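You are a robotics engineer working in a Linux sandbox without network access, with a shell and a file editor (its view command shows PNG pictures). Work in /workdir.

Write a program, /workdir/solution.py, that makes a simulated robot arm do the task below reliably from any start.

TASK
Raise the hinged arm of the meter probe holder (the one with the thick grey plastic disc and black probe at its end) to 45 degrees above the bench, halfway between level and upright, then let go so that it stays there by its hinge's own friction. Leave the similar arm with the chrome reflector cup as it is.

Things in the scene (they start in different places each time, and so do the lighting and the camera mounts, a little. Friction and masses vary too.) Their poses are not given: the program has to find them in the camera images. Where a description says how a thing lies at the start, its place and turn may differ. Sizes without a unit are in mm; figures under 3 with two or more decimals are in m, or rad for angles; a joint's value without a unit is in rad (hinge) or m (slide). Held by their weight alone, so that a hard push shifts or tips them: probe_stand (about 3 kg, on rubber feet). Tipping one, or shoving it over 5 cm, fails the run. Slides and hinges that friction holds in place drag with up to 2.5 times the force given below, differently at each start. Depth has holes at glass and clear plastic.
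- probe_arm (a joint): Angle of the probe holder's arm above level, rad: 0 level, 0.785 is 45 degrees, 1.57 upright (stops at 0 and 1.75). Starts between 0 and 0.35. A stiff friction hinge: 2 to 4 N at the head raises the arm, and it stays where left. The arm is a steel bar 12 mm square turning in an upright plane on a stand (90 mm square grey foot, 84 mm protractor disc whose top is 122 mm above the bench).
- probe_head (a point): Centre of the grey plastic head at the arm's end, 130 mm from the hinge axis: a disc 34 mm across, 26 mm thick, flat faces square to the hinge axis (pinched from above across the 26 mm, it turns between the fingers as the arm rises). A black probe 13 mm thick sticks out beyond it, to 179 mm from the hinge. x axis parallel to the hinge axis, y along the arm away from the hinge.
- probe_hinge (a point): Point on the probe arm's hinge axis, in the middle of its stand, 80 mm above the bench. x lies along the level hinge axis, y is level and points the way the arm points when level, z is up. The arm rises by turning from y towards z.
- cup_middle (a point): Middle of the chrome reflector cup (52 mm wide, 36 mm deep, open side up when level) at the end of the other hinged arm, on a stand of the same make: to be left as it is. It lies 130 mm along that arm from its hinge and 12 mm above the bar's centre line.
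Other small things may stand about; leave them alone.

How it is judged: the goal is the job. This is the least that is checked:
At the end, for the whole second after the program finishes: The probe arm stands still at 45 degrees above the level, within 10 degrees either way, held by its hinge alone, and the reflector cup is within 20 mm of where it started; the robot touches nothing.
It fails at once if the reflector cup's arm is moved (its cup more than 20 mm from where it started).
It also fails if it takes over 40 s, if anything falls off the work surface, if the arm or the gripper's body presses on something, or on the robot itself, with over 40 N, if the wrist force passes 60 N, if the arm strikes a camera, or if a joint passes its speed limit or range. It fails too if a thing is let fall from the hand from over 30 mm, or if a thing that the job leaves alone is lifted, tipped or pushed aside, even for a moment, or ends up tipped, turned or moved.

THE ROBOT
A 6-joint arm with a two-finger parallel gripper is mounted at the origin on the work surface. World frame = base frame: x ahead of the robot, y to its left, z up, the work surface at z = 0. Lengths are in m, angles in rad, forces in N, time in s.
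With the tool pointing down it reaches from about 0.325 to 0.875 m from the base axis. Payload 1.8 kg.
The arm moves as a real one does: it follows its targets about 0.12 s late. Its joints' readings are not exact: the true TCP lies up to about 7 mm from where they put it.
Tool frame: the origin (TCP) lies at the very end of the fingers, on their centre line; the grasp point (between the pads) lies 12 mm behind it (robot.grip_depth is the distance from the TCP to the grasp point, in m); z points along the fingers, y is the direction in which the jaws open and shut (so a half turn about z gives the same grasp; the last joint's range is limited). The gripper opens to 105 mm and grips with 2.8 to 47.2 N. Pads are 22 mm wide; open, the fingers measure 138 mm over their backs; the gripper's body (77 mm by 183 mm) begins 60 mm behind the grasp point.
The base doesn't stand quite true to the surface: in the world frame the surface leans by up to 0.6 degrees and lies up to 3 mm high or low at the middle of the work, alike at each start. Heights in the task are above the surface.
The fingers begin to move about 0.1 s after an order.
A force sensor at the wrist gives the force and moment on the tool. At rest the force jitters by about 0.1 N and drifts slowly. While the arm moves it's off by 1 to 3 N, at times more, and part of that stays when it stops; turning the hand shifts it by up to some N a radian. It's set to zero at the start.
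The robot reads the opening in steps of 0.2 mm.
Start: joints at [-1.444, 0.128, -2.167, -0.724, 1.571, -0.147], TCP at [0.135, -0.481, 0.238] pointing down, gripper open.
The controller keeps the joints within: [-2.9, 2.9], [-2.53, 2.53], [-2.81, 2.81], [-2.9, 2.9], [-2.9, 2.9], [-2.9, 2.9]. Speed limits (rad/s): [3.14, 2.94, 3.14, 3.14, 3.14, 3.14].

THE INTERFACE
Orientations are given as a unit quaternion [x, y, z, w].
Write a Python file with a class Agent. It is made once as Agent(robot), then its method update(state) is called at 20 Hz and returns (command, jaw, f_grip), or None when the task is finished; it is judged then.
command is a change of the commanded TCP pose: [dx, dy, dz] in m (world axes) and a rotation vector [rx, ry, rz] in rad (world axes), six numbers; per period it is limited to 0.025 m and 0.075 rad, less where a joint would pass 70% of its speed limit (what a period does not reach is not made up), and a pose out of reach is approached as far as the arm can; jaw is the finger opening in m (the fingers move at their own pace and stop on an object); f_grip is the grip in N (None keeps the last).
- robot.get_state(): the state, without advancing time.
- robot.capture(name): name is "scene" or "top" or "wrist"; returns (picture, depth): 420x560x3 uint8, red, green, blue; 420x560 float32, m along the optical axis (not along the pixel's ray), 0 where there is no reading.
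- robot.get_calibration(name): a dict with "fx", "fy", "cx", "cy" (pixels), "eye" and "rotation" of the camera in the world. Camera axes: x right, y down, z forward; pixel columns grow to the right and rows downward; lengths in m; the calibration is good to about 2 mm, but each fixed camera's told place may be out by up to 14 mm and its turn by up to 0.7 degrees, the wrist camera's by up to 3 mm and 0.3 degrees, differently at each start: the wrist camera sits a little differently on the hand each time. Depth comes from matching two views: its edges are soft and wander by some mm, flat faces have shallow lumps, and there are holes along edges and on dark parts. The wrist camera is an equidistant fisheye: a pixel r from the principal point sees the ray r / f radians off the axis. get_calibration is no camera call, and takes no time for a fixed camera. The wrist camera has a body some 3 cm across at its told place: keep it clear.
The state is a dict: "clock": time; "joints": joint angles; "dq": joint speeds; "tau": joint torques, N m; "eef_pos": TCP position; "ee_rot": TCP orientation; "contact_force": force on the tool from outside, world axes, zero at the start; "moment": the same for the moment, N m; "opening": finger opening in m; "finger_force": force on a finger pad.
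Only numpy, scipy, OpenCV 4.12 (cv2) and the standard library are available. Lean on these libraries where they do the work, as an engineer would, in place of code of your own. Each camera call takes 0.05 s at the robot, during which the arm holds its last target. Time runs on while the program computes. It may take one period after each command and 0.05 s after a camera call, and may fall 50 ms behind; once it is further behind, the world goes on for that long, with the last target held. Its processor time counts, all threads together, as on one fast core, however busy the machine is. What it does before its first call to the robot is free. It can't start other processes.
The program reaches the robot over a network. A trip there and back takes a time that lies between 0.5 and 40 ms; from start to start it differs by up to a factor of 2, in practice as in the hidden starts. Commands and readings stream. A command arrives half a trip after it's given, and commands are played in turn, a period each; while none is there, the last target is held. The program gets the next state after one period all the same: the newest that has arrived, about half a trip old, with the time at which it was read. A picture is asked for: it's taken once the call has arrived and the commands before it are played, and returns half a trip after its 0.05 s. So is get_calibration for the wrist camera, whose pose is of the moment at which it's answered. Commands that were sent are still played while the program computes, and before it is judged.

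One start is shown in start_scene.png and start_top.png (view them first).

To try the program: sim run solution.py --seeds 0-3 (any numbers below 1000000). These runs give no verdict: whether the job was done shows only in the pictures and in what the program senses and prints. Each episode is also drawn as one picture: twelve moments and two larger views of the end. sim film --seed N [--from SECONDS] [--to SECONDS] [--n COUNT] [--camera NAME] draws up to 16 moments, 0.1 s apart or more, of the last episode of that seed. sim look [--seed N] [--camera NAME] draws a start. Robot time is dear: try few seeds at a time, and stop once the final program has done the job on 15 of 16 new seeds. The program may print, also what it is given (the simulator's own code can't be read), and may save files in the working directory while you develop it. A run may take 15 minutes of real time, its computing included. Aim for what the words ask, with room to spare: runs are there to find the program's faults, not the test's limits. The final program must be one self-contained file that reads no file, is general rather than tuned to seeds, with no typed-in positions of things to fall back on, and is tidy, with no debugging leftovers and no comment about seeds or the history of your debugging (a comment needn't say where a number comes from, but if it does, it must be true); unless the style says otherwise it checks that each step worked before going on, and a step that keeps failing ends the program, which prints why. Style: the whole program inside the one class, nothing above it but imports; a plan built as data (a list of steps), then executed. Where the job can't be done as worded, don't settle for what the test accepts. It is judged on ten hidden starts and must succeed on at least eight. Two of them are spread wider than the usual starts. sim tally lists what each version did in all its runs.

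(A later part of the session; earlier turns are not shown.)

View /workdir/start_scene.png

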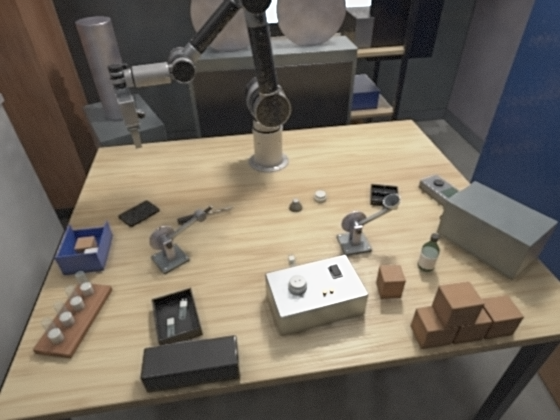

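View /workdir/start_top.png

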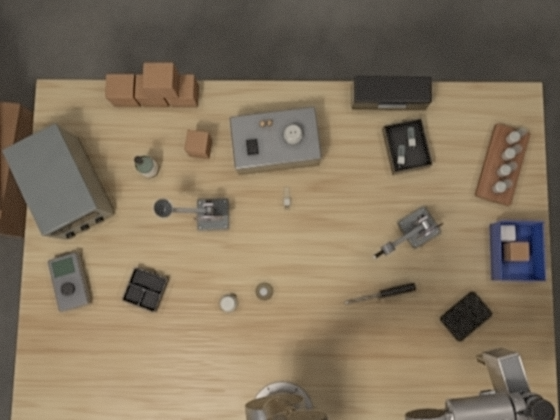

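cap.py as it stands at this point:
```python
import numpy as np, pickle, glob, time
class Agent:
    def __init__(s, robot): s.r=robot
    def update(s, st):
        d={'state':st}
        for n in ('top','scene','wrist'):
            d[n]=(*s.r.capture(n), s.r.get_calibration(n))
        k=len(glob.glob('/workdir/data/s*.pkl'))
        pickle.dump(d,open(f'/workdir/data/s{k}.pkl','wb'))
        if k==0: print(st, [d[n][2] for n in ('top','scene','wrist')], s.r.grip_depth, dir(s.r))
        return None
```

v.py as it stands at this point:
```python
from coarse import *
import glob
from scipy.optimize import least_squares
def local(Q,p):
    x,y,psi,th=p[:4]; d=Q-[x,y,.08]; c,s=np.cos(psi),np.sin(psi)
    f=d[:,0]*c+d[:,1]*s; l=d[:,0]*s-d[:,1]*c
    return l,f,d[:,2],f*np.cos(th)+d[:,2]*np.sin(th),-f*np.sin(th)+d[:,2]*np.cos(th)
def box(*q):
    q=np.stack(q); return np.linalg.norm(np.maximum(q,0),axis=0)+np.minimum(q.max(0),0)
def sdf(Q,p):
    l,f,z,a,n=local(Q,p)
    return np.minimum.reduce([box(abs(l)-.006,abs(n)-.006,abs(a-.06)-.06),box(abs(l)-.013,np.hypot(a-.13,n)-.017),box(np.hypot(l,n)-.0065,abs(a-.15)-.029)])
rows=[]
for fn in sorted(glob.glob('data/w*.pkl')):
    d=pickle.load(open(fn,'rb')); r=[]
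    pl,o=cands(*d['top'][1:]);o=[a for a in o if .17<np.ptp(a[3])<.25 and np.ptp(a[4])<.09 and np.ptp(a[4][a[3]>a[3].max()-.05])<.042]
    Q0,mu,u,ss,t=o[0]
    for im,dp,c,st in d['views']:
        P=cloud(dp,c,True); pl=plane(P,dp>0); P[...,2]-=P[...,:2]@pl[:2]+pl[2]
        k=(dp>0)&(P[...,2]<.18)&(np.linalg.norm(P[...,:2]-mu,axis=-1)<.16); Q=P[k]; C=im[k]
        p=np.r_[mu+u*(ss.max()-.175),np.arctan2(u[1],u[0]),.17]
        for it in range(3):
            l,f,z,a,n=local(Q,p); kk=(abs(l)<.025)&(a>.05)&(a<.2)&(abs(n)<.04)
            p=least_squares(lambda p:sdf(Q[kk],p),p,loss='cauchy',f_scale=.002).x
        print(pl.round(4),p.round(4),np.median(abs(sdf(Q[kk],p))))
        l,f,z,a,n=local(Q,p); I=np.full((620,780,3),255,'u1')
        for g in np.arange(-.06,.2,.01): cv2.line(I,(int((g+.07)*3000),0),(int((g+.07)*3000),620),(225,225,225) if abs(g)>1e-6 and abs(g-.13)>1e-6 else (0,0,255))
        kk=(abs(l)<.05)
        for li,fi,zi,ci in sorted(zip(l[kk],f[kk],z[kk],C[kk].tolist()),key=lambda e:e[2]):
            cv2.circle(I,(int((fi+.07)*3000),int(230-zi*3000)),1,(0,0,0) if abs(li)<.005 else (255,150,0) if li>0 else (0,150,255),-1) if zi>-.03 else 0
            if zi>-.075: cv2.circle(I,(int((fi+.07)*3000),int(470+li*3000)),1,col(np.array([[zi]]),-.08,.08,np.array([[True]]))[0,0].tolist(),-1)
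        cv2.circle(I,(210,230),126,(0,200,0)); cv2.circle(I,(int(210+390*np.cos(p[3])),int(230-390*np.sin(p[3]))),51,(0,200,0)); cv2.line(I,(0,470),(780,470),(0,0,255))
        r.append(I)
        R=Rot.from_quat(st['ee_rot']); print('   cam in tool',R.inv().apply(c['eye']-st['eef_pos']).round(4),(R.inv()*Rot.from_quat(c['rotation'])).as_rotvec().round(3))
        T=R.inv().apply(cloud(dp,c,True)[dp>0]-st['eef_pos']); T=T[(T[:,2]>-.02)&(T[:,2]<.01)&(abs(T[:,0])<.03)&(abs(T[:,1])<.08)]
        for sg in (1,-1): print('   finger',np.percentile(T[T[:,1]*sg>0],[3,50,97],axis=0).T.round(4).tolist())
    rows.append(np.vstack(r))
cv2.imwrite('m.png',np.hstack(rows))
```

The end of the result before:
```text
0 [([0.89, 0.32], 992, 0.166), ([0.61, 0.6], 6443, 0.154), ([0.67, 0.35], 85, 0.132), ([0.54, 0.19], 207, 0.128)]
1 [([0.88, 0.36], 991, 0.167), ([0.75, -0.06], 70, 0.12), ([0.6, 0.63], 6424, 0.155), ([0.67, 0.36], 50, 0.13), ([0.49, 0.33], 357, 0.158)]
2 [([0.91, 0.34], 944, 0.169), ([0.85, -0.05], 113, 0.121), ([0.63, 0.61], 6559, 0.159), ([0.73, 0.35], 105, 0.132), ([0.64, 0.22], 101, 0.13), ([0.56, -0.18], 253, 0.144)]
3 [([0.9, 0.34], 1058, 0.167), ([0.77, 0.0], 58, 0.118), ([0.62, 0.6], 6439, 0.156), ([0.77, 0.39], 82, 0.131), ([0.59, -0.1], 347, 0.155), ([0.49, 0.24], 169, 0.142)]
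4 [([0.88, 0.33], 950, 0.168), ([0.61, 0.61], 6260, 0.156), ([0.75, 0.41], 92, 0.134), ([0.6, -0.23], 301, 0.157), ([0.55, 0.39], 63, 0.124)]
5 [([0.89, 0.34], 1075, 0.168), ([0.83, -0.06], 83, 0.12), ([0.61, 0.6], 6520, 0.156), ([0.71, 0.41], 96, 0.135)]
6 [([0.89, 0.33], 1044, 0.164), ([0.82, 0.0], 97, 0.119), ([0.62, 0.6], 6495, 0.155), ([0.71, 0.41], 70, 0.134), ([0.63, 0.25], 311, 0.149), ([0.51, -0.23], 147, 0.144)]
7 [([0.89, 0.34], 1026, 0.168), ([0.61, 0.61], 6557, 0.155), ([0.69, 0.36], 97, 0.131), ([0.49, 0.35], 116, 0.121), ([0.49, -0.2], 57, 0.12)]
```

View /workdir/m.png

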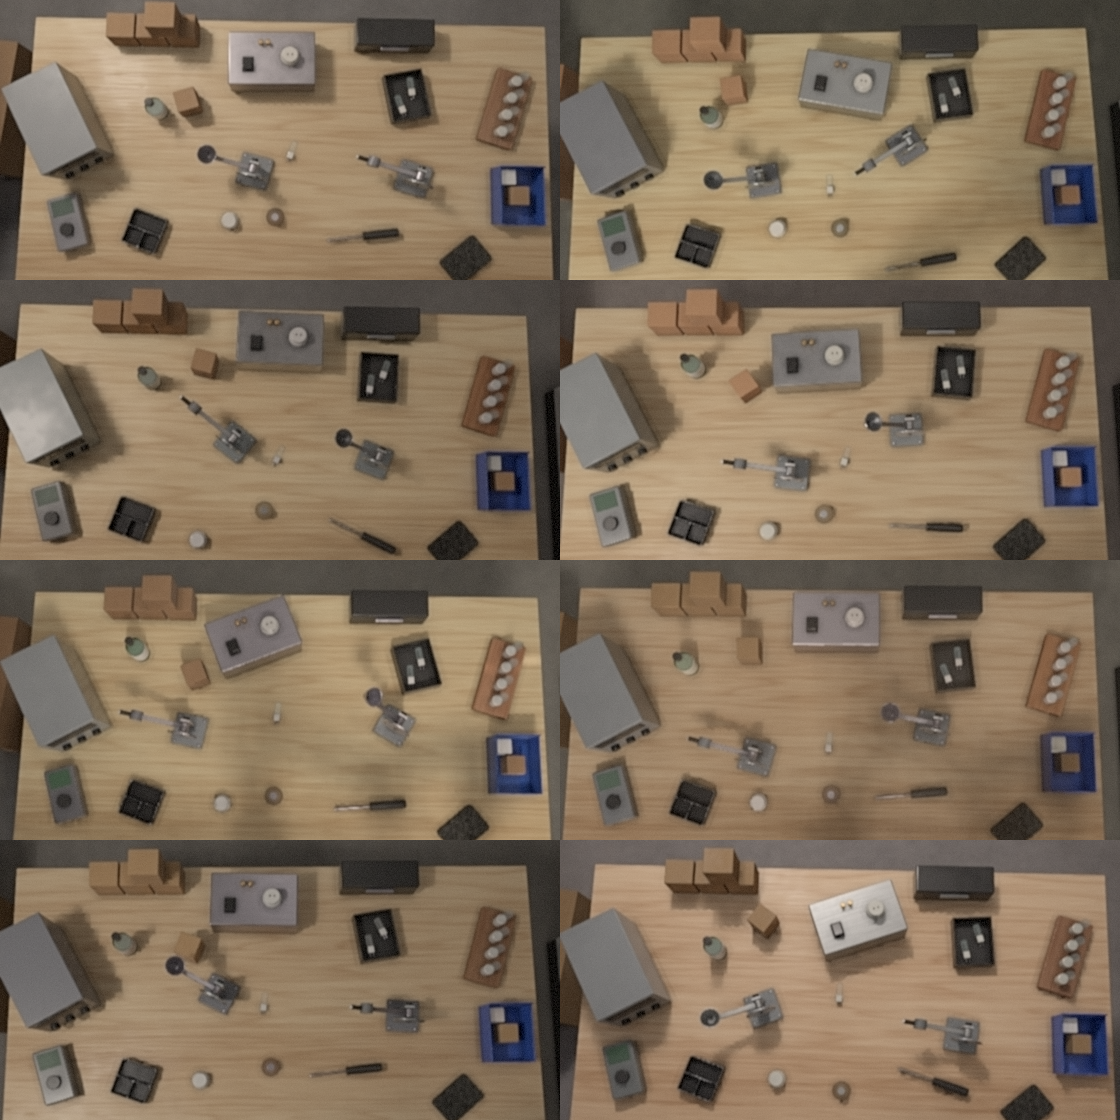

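```bash
cd /workdir; cat > solution.py <<'E'
import cv2
import numpy as np
from scipy.optimize import least_squares
from scipy.spatial.transform import Rotation


class Agent:
    """Raises the probe holder's arm to 45 degrees and lets go.

    A fixed camera finds the holder and the wrist camera measures it. The head is
    pinched from above and led along its arc, the hand giving way to forces that
    do not turn the hinge. The wrist camera then checks the angle.

    A holder's pose is (x, y, heading, angle): the place of its hinge, the way its
    arm points when level, and the arm's angle above level.
    """

    class StepFailed(Exception):
        """A step did not have the effect it should."""

    # The holder (m, rad).
    HINGE_HEIGHT = 0.080
    ARM_LENGTH = 0.130
    BAR_HALF = 0.006
    HEAD_RADIUS = 0.017
    HEAD_THICKNESS = 0.026
    GOAL = np.pi / 4
    GOAL_TOLERANCE = np.radians(3.5)

    # The robot (m, rad, N, s).
    PERIOD = 0.05
    TRAVEL_HEIGHT = 0.28
    LOOK_CLEARANCE = 0.11
    JAW_WIDE = 0.105
    JAW_APPROACH = 0.060
    GRIP_LIGHT = 4.0
    GRIP_FIRM = 22.0
    BUMP_FORCE = 8.0
    JAM_FORCE = 22.0
    TURN_RATE = 0.22
    GIVE_RATE = 0.0006
    GIVE_DEADBAND = 0.8

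    MIN_MATCH = 0.6
    MAX_ROUNDS = 3
    LAST_ROUND_START = 24.0

    def __init__(self, robot):
        self.robot = robot
        self.state = None
        self.position = None      # commanded TCP position
        self.yaw = None           # commanded heading of the tool's x axis
        self.jaw = self.JAW_WIDE
        self.grip = self.GRIP_LIGHT
        self.force_zero = np.zeros(3)
        self.candidates = []
        self.holder = None
        self.bench = None         # z = bench @ (x, y, 1)
        self.routine = self.execute(self.make_plan())

    def update(self, state):
        self.state = state
        return next(self.routine, None)

    # ---------------------------------------------------------------- plan

    def make_plan(self):
        """Steps as (name, action, name of the step to go back to on failure)."""
        return [
            ("survey", self.survey, "survey"),
            ("identify", self.identify, "survey"),
            ("approach", self.approach, "measure"),
            ("pinch", self.pinch, "measure"),
            ("turn", self.turn, "measure"),
            ("release", self.release, "release"),
            ("measure", self.measure, "measure"),
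            ("check", self.check, "approach"),
        ]

    def execute(self, plan):
        names = [name for name, _, _ in plan]
        failures = dict.fromkeys(names, 0)
        self.adopt_measured_pose()
        index = 0
        while index < len(plan):
            name, action, fallback = plan[index]
            try:
                yield from action()
                index += 1
            except self.StepFailed as reason:
                print(f"{name} failed: {reason}")
                failures[name] += 1
                yield from self.withdraw()
                if failures[name] >= self.MAX_ROUNDS or self.state["clock"] > self.LAST_ROUND_START:
                    print(f"Giving up: no tries or time left for '{name}'.")
                    return
                index = names.index(fallback)
        print(f"Done: the probe arm stands at {np.degrees(self.holder[3]):.1f} degrees.")

    # --------------------------------------------------------------- steps

    def survey(self):
        """List the places where a fixed camera sees something like the probe holder."""
        self.candidates = []
        for camera in ("top", "scene"):
            points = self.take_cloud(camera)
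            reach = np.hypot(points[:, 0], points[:, 1])
            self.candidates += self.search(points[(reach > 0.25) & (reach < 0.95)], cell=0.003)
            if self.candidates:
                break
        if not self.candidates:
            raise self.StepFailed("no probe holder in the fixed cameras' view")
        yield from self.wait(1)

    def identify(self):
        """Look at the candidates from close by until one proves to be the probe holder."""
        for self.holder in self.candidates[:3]:
            above = np.append(self.position[:2], self.TRAVEL_HEIGHT)
            yield from self.move(above, self.yaw, settle=False)
            spot, yaw = self.viewpoint()
            yield from self.move(np.append(spot[:2], self.TRAVEL_HEIGHT), yaw, settle=False)
            try:
                yield from self.measure()
                return
            except self.StepFailed as reason:
                print(f"Candidate rejected: {reason}")
        raise self.StepFailed("no candidate looks like the probe holder from close by")

    def measure(self):
        """Measure the holder's pose with the wrist camera."""
        self.jaw = self.JAW_WIDE
        yield from self.move(*self.viewpoint())
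        points = self.take_cloud("wrist")
        middle = self.arm_point(self.holder, self.ARM_LENGTH / 2)
        points = points[np.linalg.norm(points[:, :2] - middle[:2], axis=1) < 0.17]
        found = self.search(points, cell=0.002)
        if not found:
            raise self.StepFailed("the wrist camera does not see the probe arm")
        self.holder = self.refine(points, found[0])
        print("DBG", self.state["clock"], found[0].round(4), self.holder.round(4), self.bench.round(4))
        yield from self.wait(2)

    def approach(self):
        """Lower the open fingers to either side of the head."""
        grasp = self.grasp_position(self.holder[3])
        yaw = self.tool_yaw()
        self.jaw = self.JAW_APPROACH
        yield from self.move(grasp + [0, 0, 0.06], yaw)
        yield from self.zero_force()
        yield from self.move(grasp, yaw, speed=0.07, force_limit=self.BUMP_FORCE)

    def pinch(self):
        """Close lightly, centre the hand on the head, then grip firmly."""
        yield from self.zero_force()
        axis = self.hinge_axis()
        for grip, periods in ((self.GRIP_LIGHT, 24), (self.GRIP_FIRM, 10)):
            self.grip = grip
            for _ in range(periods):
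                self.jaw = max(self.jaw - 0.003, 0.0)
                yield self.command(self.position + self.give(axis) * axis, self.yaw)
                self.dbg("pinch", self.holder[3])
        self.require_head_held()

    def turn(self):
        """Lead the head along its arc to the goal."""
        start = self.holder[3]
        axis = self.hinge_axis()
        offset = self.position - self.grasp_position(start)
        shares = self.ramp(abs(self.GOAL - start) / self.TURN_RATE)
        for share in np.append(shares, np.ones(6)):
            angle = start + share * (self.GOAL - start)
            self.holder[3] = angle
            outward = self.arm_direction(self.holder)
            offset += self.give(axis) * axis + self.give(outward) * outward
            yield self.command(self.grasp_position(angle) + offset, self.yaw)
            self.dbg("turn", angle)
            self.require_head_held()
            if np.linalg.norm(self.force()) > self.JAM_FORCE:
                raise self.StepFailed("the arm resists too much")

    def release(self):
        """Let go and make sure that the fingers have opened."""
        yield from self.withdraw()
        if self.state["opening"] < self.JAW_APPROACH - 0.005:
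            raise self.StepFailed("the fingers did not open")

    def check(self):
        """Make sure that the arm was last measured at the goal."""
        if abs(self.holder[3] - self.GOAL) > self.GOAL_TOLERANCE:
            raise self.StepFailed(f"the arm stands at {np.degrees(self.holder[3]):.1f} degrees")
        yield from self.wait(1)

    def require_head_held(self):
        opening = self.state["opening"]
        if abs(opening - self.HEAD_THICKNESS) > 0.004:
            raise self.StepFailed(f"the fingers are {1000 * opening:.0f} mm apart, not on the head")

    def dbg(self, tag, angle):
        h = self.holder.copy(); h[3] = angle
        o = self.arm_direction(h); a = self.hinge_axis(); B = np.array([a, o, np.cross(a, o)])
        self.n = getattr(self, "n", 0) + 1
        if self.n % 4 == 0: print("DBG", tag, round(self.state["clock"], 2), round(angle, 2), (B @ self.force()).round(1), "off", (1e3 * B @ (self.position - self.grasp_position(angle))).round(1), "lag", (1e3 * B @ (self.state["eef_pos"] - self.position)).round(1), round(self.state["opening"], 4), round(self.state["finger_force"], 1))

    # -------------------------------------------------------------- motion

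    def adopt_measured_pose(self):
        self.position = np.array(self.state["eef_pos"])
        x_axis = Rotation.from_quat(self.state["ee_rot"]).apply([1, 0, 0])
        yaw = np.arctan2(x_axis[1], x_axis[0])
        self.yaw = yaw if self.yaw is None else self.yaw + self.wrap(yaw - self.yaw)

    def command(self, position, yaw):
        change = np.append(position - self.position, [0, 0, yaw - self.yaw])
        self.position, self.yaw = np.array(position), yaw
        return change, self.jaw, self.grip

    def wait(self, periods):
        for _ in range(periods):
            yield self.command(self.position, self.yaw)

    def ramp(self, duration):
        """Shares of the way, one per period, with a soft start and stop."""
        count = int(np.ceil(max(duration, 0.3) / self.PERIOD))
        time = np.arange(1, count + 1) / count
        return time * time * (3 - 2 * time)

    def move(self, position, yaw, speed=0.22, settle=True, force_limit=np.inf):
        """Move the hand, swinging round the base, and check that it arrives."""
        def polar(place, heading):
            return np.array([np.hypot(*place[:2]), np.arctan2(place[1], place[0]), place[2], heading])

        for _ in range(2):
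            start, end = polar(self.position, self.yaw), polar(position, yaw)
            duration = max(np.linalg.norm(position - self.position) / speed, abs(yaw - self.yaw) / 0.8)
            for share in self.ramp(duration):
                radius, bearing, height, heading = start + share * (end - start)
                yield self.command([radius * np.cos(bearing), radius * np.sin(bearing), height], heading)
                if np.linalg.norm(self.force()) > force_limit:
                    raise self.StepFailed("the hand bumped into something")
            if not settle:
                return
            yield from self.wait(7)
            if np.linalg.norm(self.state["eef_pos"] - position) < 0.003:
                return
            print("DBG resync", self.state["eef_pos"] - position)
            self.adopt_measured_pose()
        raise self.StepFailed("the hand did not reach its target")

    def withdraw(self):
        """Open the fingers and rise straight up, clear of the holder."""
        self.jaw = max(self.jaw, self.JAW_APPROACH)
        for _ in range(20):
            if self.state["opening"] > self.JAW_APPROACH - 0.005:
                height = max(self.position[2], self.TRAVEL_HEIGHT)
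                yield from self.move(np.append(self.position[:2], height), self.yaw, speed=0.12, settle=False)
                return
            yield from self.wait(1)

    def zero_force(self):
        readings = []
        for _ in range(4):
            yield from self.wait(1)
            readings.append(self.state["contact_force"])
        self.force_zero = np.mean(readings, axis=0)

    def force(self):
        return self.state["contact_force"] - self.force_zero

    def give(self, direction):
        """How far to give way, this period, to the force along a direction."""
        force = self.force() @ direction
        excess = force - np.clip(force, -self.GIVE_DEADBAND, self.GIVE_DEADBAND)
        return self.GIVE_RATE * excess * self.PERIOD

    # ------------------------------------------------------------ geometry

    @staticmethod
    def wrap(angle):
        return (angle + np.pi) % (2 * np.pi) - np.pi

    @staticmethod
    def arm_direction(pose):
        _, _, heading, angle = pose
        return np.array([np.cos(heading) * np.cos(angle), np.sin(heading) * np.cos(angle), np.sin(angle)])

    def hinge_axis(self):
        return np.array([np.sin(self.holder[2]), -np.cos(self.holder[2]), 0.0])

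    def arm_point(self, pose, distance):
        """World position of the point on the arm at a distance from the hinge."""
        point = np.append(pose[:2], self.HINGE_HEIGHT) + distance * self.arm_direction(pose)
        point[2] += self.bench @ [point[0], point[1], 1]
        return point

    def grasp_position(self, angle):
        """TCP position that puts the pads on the head's centre at an arm angle."""
        head = self.arm_point(np.append(self.holder[:3], angle), self.ARM_LENGTH)
        return head - [0, 0, self.robot.grip_depth]

    def tool_yaw(self):
        """Of the two yaws with the jaws along the hinge axis, the one that twists the wrist least."""
        bearing = np.arctan2(self.holder[1], self.holder[0])
        return bearing + self.wrap(2 * (self.holder[2] - bearing)) / 2

    def viewpoint(self):
        """TCP position and yaw from which the wrist camera looks down on the whole arm."""
        yaw = self.tool_yaw()
        eye = self.robot.get_calibration("wrist")["eye"] - self.state["eef_pos"] if not hasattr(self, "eye") else None
        if eye is not None:
            self.eye = Rotation.from_quat(self.state["ee_rot"]).inv().apply(eye)
        tool = Rotation.from_euler("xz", [np.pi, yaw])
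        spot = self.arm_point(self.holder, 0.09) + tool.apply([0.035, 0, 0] - self.eye)
        spot[2] = self.arm_point(self.holder, self.ARM_LENGTH)[2] + self.LOOK_CLEARANCE
        return spot, yaw

    # ---------------------------------------------------------- perception

    def take_cloud(self, camera):
        """Points that stand well above the bench, as (x, y, height above the bench)."""
        _, depth = self.robot.capture(camera)
        lens = self.robot.get_calibration(camera)
        rows, columns = np.nonzero(depth)
        rays = np.column_stack([(columns - lens["cx"]) / lens["fx"], (rows - lens["cy"]) / lens["fy"]])
        if camera == "wrist":
            off_axis = np.linalg.norm(rays, axis=1, keepdims=True) + 1e-9
            rays *= np.tan(off_axis) / off_axis
        points = np.column_stack([rays, np.ones(len(rays))]) * depth[rows, columns, None]
        points = points @ Rotation.from_quat(lens["rotation"]).as_matrix().T + lens["eye"]
        if camera == "wrist":
            points = points[points[:, 2] < self.position[2] - 0.01]
        self.bench = self.fit_bench(points)
        points[:, 2] -= points[:, :2] @ self.bench[:2] + self.bench[2]
        return points[(points[:, 2] > 0.04) & (points[:, 2] < 0.25)]

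    def fit_bench(self, points):
        low = points[(np.abs(points[:, 2]) < 0.04) & (np.hypot(points[:, 0], points[:, 1]) < 0.9)][::7]
        if len(low) < 500:
            raise self.StepFailed("the camera does not see the bench")
        terms = np.column_stack([low[:, :2], np.ones(len(low))])
        plane = np.array([0, 0, np.median(low[:, 2])])
        for band in (0.015, 0.008, 0.005, 0.004):
            near = np.abs(terms @ plane - low[:, 2]) < band
            plane = np.linalg.lstsq(terms[near], low[near, 2], rcond=None)[0]
        return plane

    def search(self, points, cell):
        """Rough poses of everything shaped like the probe arm, best match first.

        Each cell of a height map is tried as the top of the head, in every heading;
        its height gives the arm's angle. The match is the worst of four shares: of
        the bar and of the probe found at their heights, and of the room found empty
        beside the bar and beside the head (where the cup is too wide).
        """
        if len(points) == 0:
            return []
        origin = points[:, :2].min(axis=0) - 0.2
        cells = np.rint((points[:, :2] - origin) / cell).astype(int)
        heights = np.zeros(cells.max(axis=0) + int(0.2 / cell), np.float32)
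        np.maximum.at(heights, tuple(cells.T), points[:, 2])
        filled = cv2.dilate(heights, np.ones((3, 3), np.uint8))

        level_top = self.HINGE_HEIGHT + self.HEAD_RADIUS
        wide = cv2.morphologyEx(filled, cv2.MORPH_OPEN, np.ones((int(0.06 / cell),) * 2, np.uint8))
        tops = np.argwhere((heights > level_top - 0.012) & (heights > wide + 0.02))
        if len(tops) == 0:
            return []
        top_height = filled[tuple(tops.T)][:, None]
        angle = np.arcsin(np.clip((top_height - level_top) / self.ARM_LENGTH, 0, 0.9))

        def heights_at(chart, heading, along, across):
            """Map heights at places given from the head, and the centre line's there."""
            ahead = np.multiply(along, np.cos(angle)) / cell
            aside = np.divide(across, cell)
            i = tops[:, :1] + np.rint(ahead * np.cos(heading) + aside * np.sin(heading)).astype(int)
            j = tops[:, 1:] + np.rint(ahead * np.sin(heading) - aside * np.cos(heading)).astype(int)
            return chart[i, j] - (top_height - self.HEAD_RADIUS + np.multiply(along, np.sin(angle)))

        def solid(heading, along):
            error = heights_at(filled, heading, along, 0.0) - self.BAR_HALF / np.cos(angle)
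            return np.clip(1.25 - np.abs(error) / 0.025, 0, 1).mean(axis=1)

        def empty(heading, along, gap):
            rise = heights_at(heights, heading, np.repeat(along, 2), np.tile([gap, -gap], len(along)))
            return (rise < -0.008).mean(axis=1)

        headings = np.radians(np.arange(0, 360, 4))
        shares = np.array([[solid(heading, np.linspace(-0.13, -0.025, 8)),
                            solid(heading, [0.022, 0.03, 0.038]),
                            empty(heading, [-0.07, -0.055, -0.04, 0.035, 0.045], 0.018),
                            empty(heading, [-0.01, 0.0, 0.01], 0.02)] for heading in headings])
        match = shares.min(axis=1)
        rank = np.where(match >= self.MIN_MATCH, shares.mean(axis=1), 0)
        self.dbg_match = match

        poses = []
        while rank.max() > 0:
            turn, top = np.unravel_index(rank.argmax(), rank.shape)
            pose = np.array([*(origin + cell * tops[top]), headings[turn], angle[top, 0]])
            pose[:2] -= self.ARM_LENGTH * self.arm_direction(pose)[:2]
            poses.append(pose)
            print("DBG cand", pose.round(3), shares[turn, :, top].round(2))
            rank[:, np.linalg.norm(tops - tops[top], axis=1) * cell < 0.06] = 0
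        return poses

    def refine(self, points, pose):
        """Fit the upper faces of the bar, the head and the probe to wrist camera points."""
        def in_arm_frame(cloud, pose):
            outward = self.arm_direction(pose)
            axis = np.array([np.sin(pose[2]), -np.cos(pose[2]), 0])
            relative = cloud - np.append(pose[:2], self.HINGE_HEIGHT)
            across, along, over = relative @ axis, relative @ outward, relative @ np.cross(axis, outward)
            off_head = np.hypot(along - self.ARM_LENGTH, over) - self.HEAD_RADIUS
            return across, along, over, np.minimum(over - self.BAR_HALF, off_head)

        def residuals(pose, cloud):
            across, _, _, off_surface = in_arm_frame(cloud, pose)
            return np.append(off_surface, 0.1 * across)

        for band in (0.012, 0.006, 0.003, 0.003):
            across, along, over, off_surface = in_arm_frame(points, pose)
            chosen = (np.abs(across) < 0.02) & (along > 0.05) & (along < 0.17) & (np.abs(off_surface) < band)
            if chosen.sum() < 300:
                raise self.StepFailed("too little of the probe arm is seen")
            pose = least_squares(residuals, pose, args=(points[chosen],), loss="soft_l1",
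                                 f_scale=0.0015, x_scale=[1, 1, 10, 10]).x
        on_head = chosen & (over > self.HEAD_RADIUS - 0.006)
        print("DBG fit", chosen.sum(), on_head.sum(), np.median(np.abs(off_surface[chosen])).round(5), np.percentile(across[on_head], [2, 98]).round(4))
        if on_head.sum() < 100:
            raise self.StepFailed("the head is not where the arm's shape puts it")
        return pose
E
cat > off.py <<'E'
import pickle,glob,time,numpy as np,sys
from solution import Agent
class R:
    grip_depth=.0115
    def capture(s,n): return s.d[n][:2]
    def get_calibration(s,n): return s.d[n][2]
r=R(); a=Agent(r)
for k in range(8):
    r.d=pickle.load(open(f'data/s{k}.pkl','rb'))
    for cam in ('top','scene'):
        t=time.process_time(); p=a.take_cloud(cam); re=np.hypot(p[:,0],p[:,1]); a.MIN_MATCH=.4; print(k,cam); a.search(p[(re>.25)&(re<.95)],.003); print('    t',round(time.process_time()-t,2),a.dbg_match.shape)
for f in sorted(glob.glob('data/w*.pkl')):
    for v in pickle.load(open(f,'rb'))['views']:
        r.d={'wrist':v}; a.position=v[3]['eef_pos']; t=time.process_time(); p=a.take_cloud('wrist'); p=p[np.linalg.norm(p[:,:2]-a.position[:2],axis=1)<.22]
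        print(f); c=a.search(p,.002); print(a.refine(p,c[0]).round(4),round(time.process_time()-t,2))
E
python3 off.py
```

```text
0 top
DBG cand [ 0.48  -0.379  1.187  0.   ] [0.95 0.85 1.   1.  ]
DBG cand [ 0.197 -0.604  1.326  1.12 ] [0.82 0.94 1.   1.  ]
DBG cand [ 0.546 -0.248  4.189  0.017] [0.9  0.89 1.   0.83]
DBG cand [0.51  0.054 1.396 0.208] [0.53 0.95 1.   1.  ]
DBG cand [0.813 0.125 4.677 0.139] [0.89 0.94 0.8  0.83]
DBG cand [0.741 0.096 4.677 0.   ] [1.   1.   0.6  0.67]
DBG cand [0.563 0.234 4.328 0.   ] [0.43 0.8  0.8  1.  ]
DBG cand [0.471 0.638 0.489 0.   ] [0.43 0.62 0.9  1.  ]
DBG cand [6.26e-01 7.15e-01 3.63e+00 1.00e-03] [0.64 0.48 0.9  0.83]
DBG cand [0.526 0.481 1.955 0.375] [0.49 0.46 0.7  0.83]
DBG cand [0.681 0.538 3.56  0.382] [0.5  0.61 0.7  0.67]
    t 0.67 (90, 990)
0 scene
DBG cand [ 0.495 -0.373  1.326  0.012] [0.98 1.   1.   1.  ]
DBG cand [0.493 0.064 1.326 0.198] [0.81 1.   1.   1.  ]
DBG cand [0.778 0.133 5.027 0.155] [0.83 0.98 0.9  1.  ]
DBG cand [ 0.532 -0.248  4.259  0.073] [0.86 0.85 1.   1.  ]
DBG cand [0.544 0.211 4.259 0.108] [0.61 0.97 1.   1.  ]
DBG cand [-0.516 -0.328  1.536  1.12 ] [0.65 0.84 1.   1.  ]
DBG cand [-0.531  0.196  4.747  1.12 ] [0.67 1.   0.8  1.  ]
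DBG cand [0.812 0.443 5.236 0.499] [0.47 1.   1.   1.  ]
DBG cand [-0.532  0.296  5.027  1.12 ] [0.43 1.   0.9  1.  ]
DBG cand [0.494 0.494 1.745 0.29 ] [0.45 0.66 1.   1.  ]
DBG cand [-0.493 -0.032  4.538  1.12 ] [0.45 0.9  0.7  1.  ]
DBG cand [-0.534 -0.132  4.957  1.12 ] [0.41 1.   0.8  0.83]
DBG cand [-0.483  0.384  4.189  1.12 ] [0.4  0.92 0.7  1.  ]
DBG cand [-0.49  -0.085  1.676  1.12 ] [0.58 0.85 0.9  0.67]
DBG cand [-0.481  0.485  4.259  1.12 ] [0.43 0.73 0.8  1.  ]
DBG cand [0.678 0.547 3.491 0.397] [0.41 0.67 0.8  1.  ]
DBG cand [ 0.733 -0.085  0.07   0.   ] [0.42 0.63 0.7  0.5 ]
    t 0.79 (90, 2958)
1 top
DBG cand [ 0.141 -0.5    0.977  1.12 ] [0.88 0.95 1.   1.  ]
DBG cand [0.726 0.081 4.887 0.154] [0.93 0.99 0.8  1.  ]
DBG cand [ 0.597 -0.191  2.094  0.   ] [0.79 0.88 1.   1.  ]
DBG cand [ 0.04  -0.357  1.187  1.048] [0.47 0.99 1.   1.  ]
DBG cand [ 0.532 -0.057  5.166  0.   ] [0.74 0.43 1.   1.  ]
DBG cand [0.516 0.211 1.815 0.399] [0.55 0.93 1.   0.67]
DBG cand [0.445 0.659 0.489 0.045] [0.47 1.   0.8  0.83]
DBG cand [0.743 0.333 6.004 0.   ] [0.45 0.99 1.   0.67]
DBG cand [ 0.656 -0.085  5.934  0.   ] [0.77 0.84 0.8  0.67]
DBG cand [0.51  0.363 4.608 0.008] [0.57 0.49 1.   0.83]
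DBG cand [ 0.064 -0.668  1.187  1.12 ] [0.43 0.42 1.   1.  ]
DBG cand [0.673 0.569 3.491 0.383] [0.46 0.92 0.7  0.5 ]
    t 0.56 (90, 1138)
1 scene
DBG cand [ 0.61  -0.199  2.164  0.   ] [0.99 0.88 1.   1.  ]
DBG cand [ 0.554 -0.071  4.887  0.079] [0.69 0.99 1.   1.  ]
DBG cand [0.508 0.182 1.676 0.375] [0.81 0.75 1.   1.  ]
DBG cand [-0.521 -0.328  1.257  1.12 ] [0.64 0.92 1.   1.  ]
DBG cand [8.78e-01 3.00e-03 3.77e+00 1.33e-01] [0.68 0.98 0.8  1.  ]
DBG cand [0.464 0.338 4.957 0.097] [0.59 0.92 0.9  1.  ]
DBG cand [0.799 0.26  2.443 0.231] [0.41 0.96 1.   1.  ]
DBG cand [0.754 0.308 6.004 0.   ] [0.5  1.   1.   0.83]
DBG cand [-0.578  0.534  5.934  1.12 ] [0.5  0.83 1.   1.  ]
DBG cand [-0.486  0.23   1.885  1.12 ] [0.52 0.9  0.9  1.  ]
DBG cand [-0.475  0.259  4.119  1.12 ] [0.51 0.97 1.   0.83]
DBG cand [-0.496  0.326  1.606  1.12 ] [0.47 1.   0.8  1.  ]
DBG cand [-0.486 -0.062  4.328  1.12 ] [0.53 0.91 0.8  1.  ]
DBG cand [-0.494 -0.24   1.745  1.12 ] [0.51 1.   0.7  1.  ]
DBG cand [-0.482  0.2    4.259  1.12 ] [0.42 1.   0.7  1.  ]
DBG cand [-0.453 -0.061  2.583  1.12 ] [0.42 0.8  0.9  0.83]
DBG cand [0.684 0.557 3.63  0.349] [0.4  0.53 1.   0.67]
DBG cand [0.618 0.522 0.489 0.403] [0.57 0.64 0.7  0.67]
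DBG cand [-0.487  0.513  4.468  1.12 ] [0.44 0.4  0.6  1.  ]
    t 0.73 (90, 2903)
2 top
DBG cand [0.848 0.085 4.677 0.183] [0.88 1.   0.8  1.  ]
DBG cand [0.568 0.119 0.908 0.238] [0.78 0.86 1.   1.  ]
DBG cand [ 0.493 -0.304  1.047  0.265] [0.64 0.95 1.   1.  ]
DBG cand [ 0.587 -0.169  4.119  0.   ] [0.66 1.   1.   0.83]
DBG cand [ 0.125 -0.546  1.117  1.098] [0.45 1.   1.   1.  ]
DBG cand [0.55  0.054 1.117 0.   ] [0.57 1.   0.8  1.  ]
DBG cand [0.649 0.219 3.91  0.   ] [0.53 0.51 1.   0.5 ]
    t 0.53 (90, 893)
2 scene
DBG cand [0.544 0.113 0.977 0.201] [0.95 1.   1.   1.  ]
DBG cand [ 0.477 -0.301  1.117  0.293] [0.79 0.85 1.   1.  ]
DBG cand [0.624 0.234 3.979 0.084] [0.7  0.91 1.   1.  ]
DBG cand [0.839 0.096 4.677 0.133] [0.96 0.97 0.8  0.83]
DBG cand [-0.527 -0.305  1.466  1.12 ] [0.86 0.67 1.   1.  ]
DBG cand [ 0.559 -0.16   4.119  0.117] [0.48 0.98 1.   1.  ]
DBG cand [0.528 0.778 5.655 0.414] [0.61 1.   0.9  0.83]
DBG cand [-0.475 -0.051  3.979  1.12 ] [0.57 0.73 1.   1.  ]
DBG cand [-0.491  0.322  4.328  1.12 ] [0.4  0.97 0.8  1.  ]
DBG cand [-0.485  0.304  1.955  1.12 ] [0.41 0.74 0.9  1.  ]
DBG cand [-0.498  0.524  4.608  1.12 ] [0.43 0.97 0.8  0.83]
DBG cand [0.387 0.727 5.585 0.341] [0.44 0.95 0.8  0.83]
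DBG cand [-0.533  0.239  4.817  1.12 ] [0.46 0.9  0.7  0.83]
DBG cand [0.416 0.655 5.445 0.328] [0.46 0.89 0.7  0.83]
DBG cand [-0.488 -0.222  2.025  1.12 ] [0.41 0.96 0.8  0.67]
    t 0.75 (90, 3030)
3 top
DBG cand [ 0.566 -0.24   1.396  0.392] [0.46 1.   1.   1.  ]
DBG cand [0.467 0.101 1.396 0.292] [0.5  0.93 1.   1.  ]
DBG cand [0.714 0.126 5.166 0.16 ] [0.95 0.99 0.8  0.67]
DBG cand [8.120e-01 2.000e-03 2.025e+00 5.500e-02] [0.94 0.98 0.7  0.5 ]
DBG cand [ 0.625 -0.076  4.398  0.   ] [0.47 0.84 0.9  0.83]
DBG cand [0.55  0.491 2.025 0.407] [0.4  0.86 0.8  0.67]
    t 0.56 (90, 1000)
3 scene
DBG cand [0.461 0.127 1.606 0.199] [0.98 0.95 1.   1.  ]
DBG cand [ 0.556 -0.232  1.466  0.432] [0.69 1.   1.   1.  ]
DBG cand [0.479 0.251 4.468 0.092] [0.55 1.   1.   1.  ]
DBG cand [-0.524 -0.312  1.466  1.12 ] [0.56 0.97 1.   1.  ]
DBG cand [0.691 0.115 5.306 0.135] [0.85 0.99 0.7  0.83]
DBG cand [-0.502 -0.249  1.745  1.12 ] [0.57 0.88 0.9  1.  ]
DBG cand [0.391 0.669 5.725 0.389] [0.61 1.   0.9  0.83]
DBG cand [0.838 0.435 5.096 0.543] [0.48 0.84 1.   1.  ]
DBG cand [-0.497  0.298  4.608  1.12 ] [0.56 0.93 0.8  1.  ]
DBG cand [-0.492 -0.181  1.885  1.12 ] [0.44 0.79 1.   1.  ]
DBG cand [-0.489  0.26   1.885  1.12 ] [0.47 0.95 0.8  1.  ]
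DBG cand [0.491 0.062 1.815 0.011] [0.62 0.75 0.8  1.  ]
DBG cand [0.404 0.656 0.14  0.236] [0.43 0.85 0.8  1.  ]
DBG cand [ 0.566 -0.073  4.677  0.097] [0.41 0.78 1.   0.83]
DBG cand [-0.533 -0.115  1.257  1.12 ] [0.55 0.93 0.7  0.83]
DBG cand [-0.472  0.498  2.723  1.12 ] [0.59 0.56 0.8  1.  ]
DBG cand [0.681 0.552 3.56  0.388] [0.43 0.67 0.8  0.83]
DBG cand [-0.486  0.119  1.885  1.12 ] [0.42 0.46 1.   0.83]
DBG cand [-0.495  0.347  1.885  1.12 ] [0.44 0.41 0.9  0.83]
    t 0.76 (90, 3072)
4 top
DBG cand [ 0.144 -0.503  0.908  1.12 ] [0.89 0.85 1.   1.  ]
DBG cand [0.528 0.272 1.326 0.121] [0.83 0.83 1.   1.  ]
DBG cand [ 0.51  -0.336  0.838  0.418] [0.65 1.   1.   1.  ]
DBG cand [0.807 0.163 4.608 0.113] [0.97 0.74 0.9  1.  ]
DBG cand [ 0.104 -0.62   1.257  1.12 ] [0.62 0.92 1.   1.  ]
DBG cand [0.576 0.454 4.468 0.   ] [0.46 1.   1.   1.  ]
DBG cand [0.571 0.378 1.745 0.403] [0.54 0.98 0.8  0.83]
DBG cand [0.476 0.657 0.349 0.2  ] [0.62 0.8  0.8  0.83]
DBG cand [0.699 0.278 4.677 0.   ] [0.59 0.92 0.7  0.83]
DBG cand [0.566 0.392 4.328 0.   ] [0.62 0.41 1.   0.83]
DBG cand [ 0.632 -0.23   3.84   0.027] [0.41 0.56 1.   0.83]
DBG cand [0.527 0.485 1.955 0.359] [0.52 0.52 0.9  0.83]
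DBG cand [0.781 0.188 0.698 0.   ] [0.41 0.57 0.9  0.67]
    t 0.58 (90, 1177)
4 scene
DBG cand [0.528 0.26  1.466 0.128] [0.98 1.   1.   1.  ]
DBG cand [0.549 0.397 4.468 0.08 ] [0.8  0.96 1.   1.  ]
DBG cand [ 0.512 -0.34   0.838  0.476] [0.75 0.89 1.   1.  ]
DBG cand [0.81  0.177 4.817 0.14 ] [0.93 0.98 0.7  1.  ]
DBG cand [-0.449  0.106  3.142  1.12 ] [0.58 1.   1.   1.  ]
DBG cand [0.53  0.371 1.396 0.38 ] [0.65 1.   0.9  1.  ]
DBG cand [-0.514 -0.331  1.676  1.12 ] [0.76 0.75 0.9  1.  ]
DBG cand [0.537 0.768 5.655 0.373] [0.47 1.   0.9  1.  ]
DBG cand [-0.493  0.383  1.955  1.12 ] [0.48 0.97 0.9  1.  ]
DBG cand [0.823 0.451 5.096 0.506] [0.43 0.99 0.9  1.  ]
DBG cand [-0.491 -0.122  4.398  1.12 ] [0.84 0.67 0.8  1.  ]
DBG cand [0.529 0.44  1.885 0.271] [0.47 0.95 1.   0.83]
DBG cand [0.614 0.775 4.119 0.316] [0.45 1.   0.9  0.83]
DBG cand [-0.502  0.176  1.676  1.12 ] [0.42 0.75 1.   1.  ]
DBG cand [0.848 0.06  2.513 0.055] [1.   0.96 0.5  0.67]
DBG cand [0.552 0.199 1.676 0.   ] [0.55 0.77 0.8  1.  ]
DBG cand [ 0.44  -0.378  0.628  0.114] [0.43 0.94 0.9  0.83]
DBG cand [-0.489  0.125  2.164  1.12 ] [0.45 0.93 0.7  1.  ]
DBG cand [-0.496  0.317  1.676  1.12 ] [0.52 0.5  0.9  1.  ]
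DBG cand [-0.529 -0.062  5.027  1.12 ] [0.47 0.64 0.8  1.  ]
DBG cand [-0.528 -0.108  1.326  1.12 ] [0.66 0.49 0.7  1.  ]
DBG cand [-0.486  0.341  4.189  1.12 ] [0.54 0.55 0.7  1.  ]
    t 0.78 (90, 3176)
5 top
DBG cand [ 0.544 -0.308  1.396  0.015] [0.76 1.   1.   1.  ]
DBG cand [ 0.1   -0.542  0.908  1.12 ] [0.79 0.97 0.9  1.  ]
DBG cand [0.446 0.207 1.257 0.05 ] [0.75 0.9  1.   1.  ]
DBG cand [ 0.193 -0.592  1.326  1.12 ] [0.68 0.95 1.   1.  ]
DBG cand [0.811 0.089 4.817 0.144] [0.94 0.97 0.8  0.83]
DBG cand [0.754 0.052 4.747 0.   ] [0.71 0.94 0.7  0.67]
DBG cand [ 0.108 -0.659  1.117  0.947] [0.47 0.5  1.   1.  ]
DBG cand [ 0.734 -0.117  0.     0.   ] [0.75 0.95 0.6  0.5 ]
DBG cand [0.428 0.629 0.489 0.049] [0.47 0.56 0.9  0.83]
DBG cand [0.68  0.548 3.56  0.323] [0.43 0.98 0.6  0.67]
    t 0.57 (90, 953)
5 scene
DBG cand [ 0.553 -0.299  1.396  0.047] [0.93 1.   0.9  1.  ]
DBG cand [0.472 0.213 1.396 0.012] [0.98 1.   1.   0.83]
DBG cand [0.512 0.341 4.259 0.088] [0.82 0.95 0.9  1.  ]
DBG cand [ 0.602 -0.145  4.259  0.103] [0.86 0.97 1.   0.83]
DBG cand [-0.496 -0.338  1.396  1.12 ] [0.46 1.   1.   1.  ]
DBG cand [0.809 0.402 5.445 0.513] [0.51 0.93 1.   1.  ]
DBG cand [0.779 0.071 5.306 0.115] [0.96 0.85 0.6  1.  ]
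DBG cand [0.407 0.663 5.585 0.337] [0.56 0.98 1.   0.83]
DBG cand [-0.469  0.398  4.398  1.12 ] [0.52 1.   0.8  1.  ]
DBG cand [0.534 0.761 5.655 0.354] [0.61 0.99 1.   0.67]
DBG cand [0.451 0.619 5.445 0.411] [0.79 1.   0.8  0.67]
DBG cand [-0.465  0.126  2.025  1.12 ] [0.49 0.96 0.8  1.  ]
DBG cand [-0.471 -0.047  4.538  1.12 ] [0.47 0.81 0.9  1.  ]
DBG cand [-0.468  0.369  2.025  1.12 ] [0.46 0.84 0.8  1.  ]
DBG cand [-0.47   0.336  4.468  1.12 ] [0.41 0.99 0.7  1.  ]
DBG cand [-0.435  0.093  2.723  1.12 ] [0.49 0.61 1.   1.  ]
DBG cand [0.576 0.795 4.538 0.261] [0.5  0.76 1.   0.83]
DBG cand [-0.504 -0.124  5.027  1.12 ] [0.45 0.57 0.9  1.  ]
DBG cand [-0.589  0.533  5.864  1.12 ] [0.41 0.41 1.   1.  ]
    t 0.76 (90, 2839)
6 top
DBG cand [ 0.491 -0.374  1.396  0.232] [0.87 0.9  1.   1.  ]
DBG cand [ 0.136 -0.637  1.257  1.059] [0.85 0.78 1.   1.  ]
DBG cand [0.549 0.135 0.977 0.331] [0.44 0.96 1.   1.  ]
DBG cand [0.879 0.122 4.328 0.167] [0.98 0.85 0.7  0.83]
DBG cand [ 0.532 -0.224  4.398  0.   ] [0.67 0.86 1.   0.83]
DBG cand [ 0.154 -0.509  0.977  1.12 ] [0.45 0.63 1.   1.  ]
DBG cand [0.697 0.247 3.63  0.   ] [0.47 0.81 0.9  0.83]
DBG cand [ 0.732 -0.048  6.144  0.   ] [0.77 0.71 0.9  0.5 ]
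DBG cand [0.534 0.484 1.955 0.366] [0.46 0.91 0.6  0.67]
DBG cand [0.685 0.554 3.63  0.396] [0.55 0.67 0.6  0.5 ]
    t 0.56 (90, 1147)
6 scene
DBG cand [0.556 0.129 1.047 0.361] [0.84 1.   1.   1.  ]
DBG cand [-0.503 -0.336  1.606  1.12 ] [0.75 1.   1.   1.  ]
DBG cand [ 0.513 -0.382  1.606  0.299] [0.99 0.92 1.   0.83]
DBG cand [ 0.492 -0.234  4.677  0.108] [0.55 0.96 1.   1.  ]
DBG cand [0.813 0.437 5.306 0.489] [0.66 0.99 0.8  1.  ]
DBG cand [0.5   0.74  4.608 0.326] [0.4 1.  1.  1. ]
DBG cand [0.828 0.141 4.747 0.119] [0.98 0.96 0.6  0.83]
DBG cand [-0.582  0.526  5.725  1.105] [0.41 0.94 1.   1.  ]
DBG cand [0.632 0.263 4.119 0.095] [0.49 0.79 1.   1.  ]
DBG cand [-0.486  0.128  1.815  1.12 ] [0.47 0.97 0.8  1.  ]
DBG cand [-0.482  0.354  4.398  1.12 ] [0.51 0.92 0.8  1.  ]
DBG cand [0.441 0.66  6.213 0.344] [0.5  0.98 0.9  0.83]
DBG cand [-0.518 -0.215  1.396  1.12 ] [0.44 0.95 0.8  1.  ]
DBG cand [-0.464  0.441  4.049  1.12 ] [0.4  1.   0.9  0.83]
DBG cand [-0.45  -0.024  3.84   1.12 ] [0.4  0.57 1.   1.  ]
DBG cand [-0.434  0.086  2.793  1.12 ] [0.44 0.45 1.   1.  ]
DBG cand [-0.487 -0.275  1.745  1.12 ] [0.71 0.42 0.8  0.83]
DBG cand [0.546 0.755 5.725 0.358] [0.44 0.67 0.9  0.67]
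DBG cand [0.694 0.543 3.56  0.296] [0.42 0.63 0.7  0.67]
    t 0.77 (90, 3162)
7 top
DBG cand [ 0.161 -0.628  1.466  1.12 ] [0.97 0.93 1.   1.  ]
DBG cand [ 0.472 -0.341  1.396  0.138] [0.81 0.9  1.   1.  ]
DBG cand [0.525 0.197 1.815 0.138] [0.8  0.89 1.   1.  ]
DBG cand [ 0.508 -0.188  4.468  0.   ] [0.88 0.68 0.9  1.  ]
DBG cand [0.495 0.351 4.887 0.   ] [0.69 0.89 1.   0.83]
DBG cand [0.707 0.016 5.515 0.125] [1.   0.86 0.7  0.83]
DBG cand [ 0.726 -0.113  1.885  0.   ] [0.94 0.97 0.6  0.67]
DBG cand [ 0.888 -0.088  3.63   0.   ] [0.89 0.6  0.7  0.67]
DBG cand [0.43  0.63  0.419 0.085] [0.45 0.68 0.8  0.83]
DBG cand [0.679 0.551 3.56  0.388] [0.46 0.96 0.6  0.67]
DBG cand [0.552 0.718 4.119 0.404] [0.53 0.54 0.8  0.67]
    t 0.55 (90, 1120)
7 scene
DBG cand [0.52  0.24  2.025 0.195] [0.88 0.99 1.   1.  ]
DBG cand [ 0.477 -0.186  4.398  0.107] [0.88 0.86 1.   1.  ]
DBG cand [ 0.469 -0.321  1.536  0.118] [0.82 0.93 0.9  1.  ]
DBG cand [0.681 0.019 5.655 0.156] [0.91 0.94 0.9  0.83]
DBG cand [0.481 0.368 4.887 0.101] [0.6  0.98 1.   1.  ]
DBG cand [ 0.43  -0.378  1.326  0.003] [0.72 0.9  0.9  1.  ]
DBG cand [-0.545 -0.307  1.047  1.12 ] [0.65 0.84 1.   1.  ]
DBG cand [-0.548  0.376  5.236  1.12 ] [0.52 0.95 0.9  1.  ]
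DBG cand [0.385 0.678 5.794 0.386] [0.45 1.   0.9  1.  ]
DBG cand [0.789 0.419 5.515 0.549] [0.53 0.91 1.   0.83]
DBG cand [0.574 0.198 2.234 0.   ] [0.62 0.92 0.7  1.  ]
DBG cand [-0.493 -0.025  4.328  1.12 ] [0.5 1.  0.7 1. ]
DBG cand [-0.496  0.266  4.328  1.12 ] [0.49 0.75 0.9  1.  ]
DBG cand [-0.458  0.135  2.932  1.12 ] [0.49 0.8  1.   0.83]
DBG cand [-0.567  0.544  5.515  1.12 ] [0.42 0.65 1.   1.  ]
DBG cand [ 0.912 -0.228  1.885  0.   ] [0.46 0.96 0.8  0.83]
DBG cand [-0.499 -0.252  1.885  1.12 ] [0.42 0.73 0.9  1.  ]
DBG cand [-0.482 -0.062  2.164  1.12 ] [0.42 0.56 0.8  0.83]
    t 0.75 (90, 2845)
data/w0.917.pkl
DBG cand [0.542 0.103 0.838 0.226] [1. 1. 1. 1.]
DBG cand [0.768 0.207 4.747 0.   ] [0.6  0.85 1.   1.  ]
DBG cand [0.472 0.061 0.628 0.005] [0.56 0.87 0.8  1.  ]
DBG fit 1459 639 0.00054 [-0.0112  0.0104]
[0.5534 0.1075 0.9151 0.2297] 0.63
data/w0.917.pkl
DBG cand [0.541 0.105 0.838 0.227] [1. 1. 1. 1.]
DBG cand [0.779 0.182 4.608 0.   ] [0.57 0.93 1.   1.  ]
DBG cand [0.642 0.203 3.84  0.171] [0.49 0.96 1.   1.  ]
DBG cand [ 0.601 -0.062  1.536  0.77 ] [0.46 0.84 1.   1.  ]
DBG fit 2611 1105 0.00056 [-0.0106  0.0115]
[0.5559 0.1052 0.9468 0.2305] 0.69
data/w1.461.pkl
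DBG cand [0.455 0.121 1.326 0.33 ] [1. 1. 1. 1.]
DBG cand [0.591 0.311 4.119 1.12 ] [0.53 0.89 1.   1.  ]
DBG cand [0.435 0.051 1.257 0.07 ] [0.71 0.46 0.9  1.  ]
DBG cand [0.628 0.421 4.259 0.812] [0.5  0.55 1.   1.  ]
DBG cand [0.489 0.234 4.398 0.168] [0.46 0.5  1.   1.  ]
DBG fit 1557 662 0.00059 [-0.0108  0.0107]
[0.4673 0.1186 1.4437 0.3163] 0.65
data/w1.461.pkl
DBG cand [0.458 0.108 1.396 0.31 ] [1. 1. 1. 1.]
DBG cand [0.607 0.377 4.259 0.701] [0.78 0.98 1.   1.  ]
DBG cand [0.46  0.277 4.817 0.01 ] [0.49 1.   0.8  0.83]
DBG fit 2668 1122 0.00052 [-0.0107  0.0113]
[0.4685 0.1177 1.4518 0.3168] 0.68
data/w2.089.pkl
DBG cand [ 0.595 -0.198  2.025  0.016] [1. 1. 1. 1.]
DBG cand [ 0.547 -0.078  5.027  0.166] [0.73 0.97 1.   1.  ]
DBG cand [ 0.502 -0.028  5.306  0.   ] [0.47 0.9  1.   1.  ]
DBG cand [ 0.745 -0.118  1.745  0.   ] [0.78 0.87 0.7  1.  ]
DBG cand [0.73  0.024 4.747 0.   ] [0.82 0.88 0.7  0.5 ]
DBG cand [0.72  0.078 4.608 0.   ] [0.64 0.81 0.6  0.5 ]
DBG fit 1259 529 0.00056 [-0.0112  0.0106]
[ 0.6048 -0.2004  2.0894  0.0078] 0.75
data/w2.089.pkl
DBG cand [ 0.595 -0.199  2.025  0.007] [1. 1. 1. 1.]
DBG cand [ 0.538 -0.07   5.027  0.16 ] [0.7  0.94 1.   1.  ]
DBG cand [ 0.744 -0.114  1.745  0.   ] [0.75 0.88 0.7  1.  ]
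DBG cand [ 0.321 -0.087  6.144  0.569] [0.48 0.77 1.   1.  ]
DBG cand [0.721 0.057 4.887 0.112] [0.82 0.52 0.7  1.  ]
DBG cand [0.707 0.025 4.608 0.   ] [0.86 0.55 0.7  0.5 ]
DBG fit 2116 891 0.00053 [-0.0112  0.011 ]
[ 0.6062 -0.1998  2.1058  0.0081] 0.79
```

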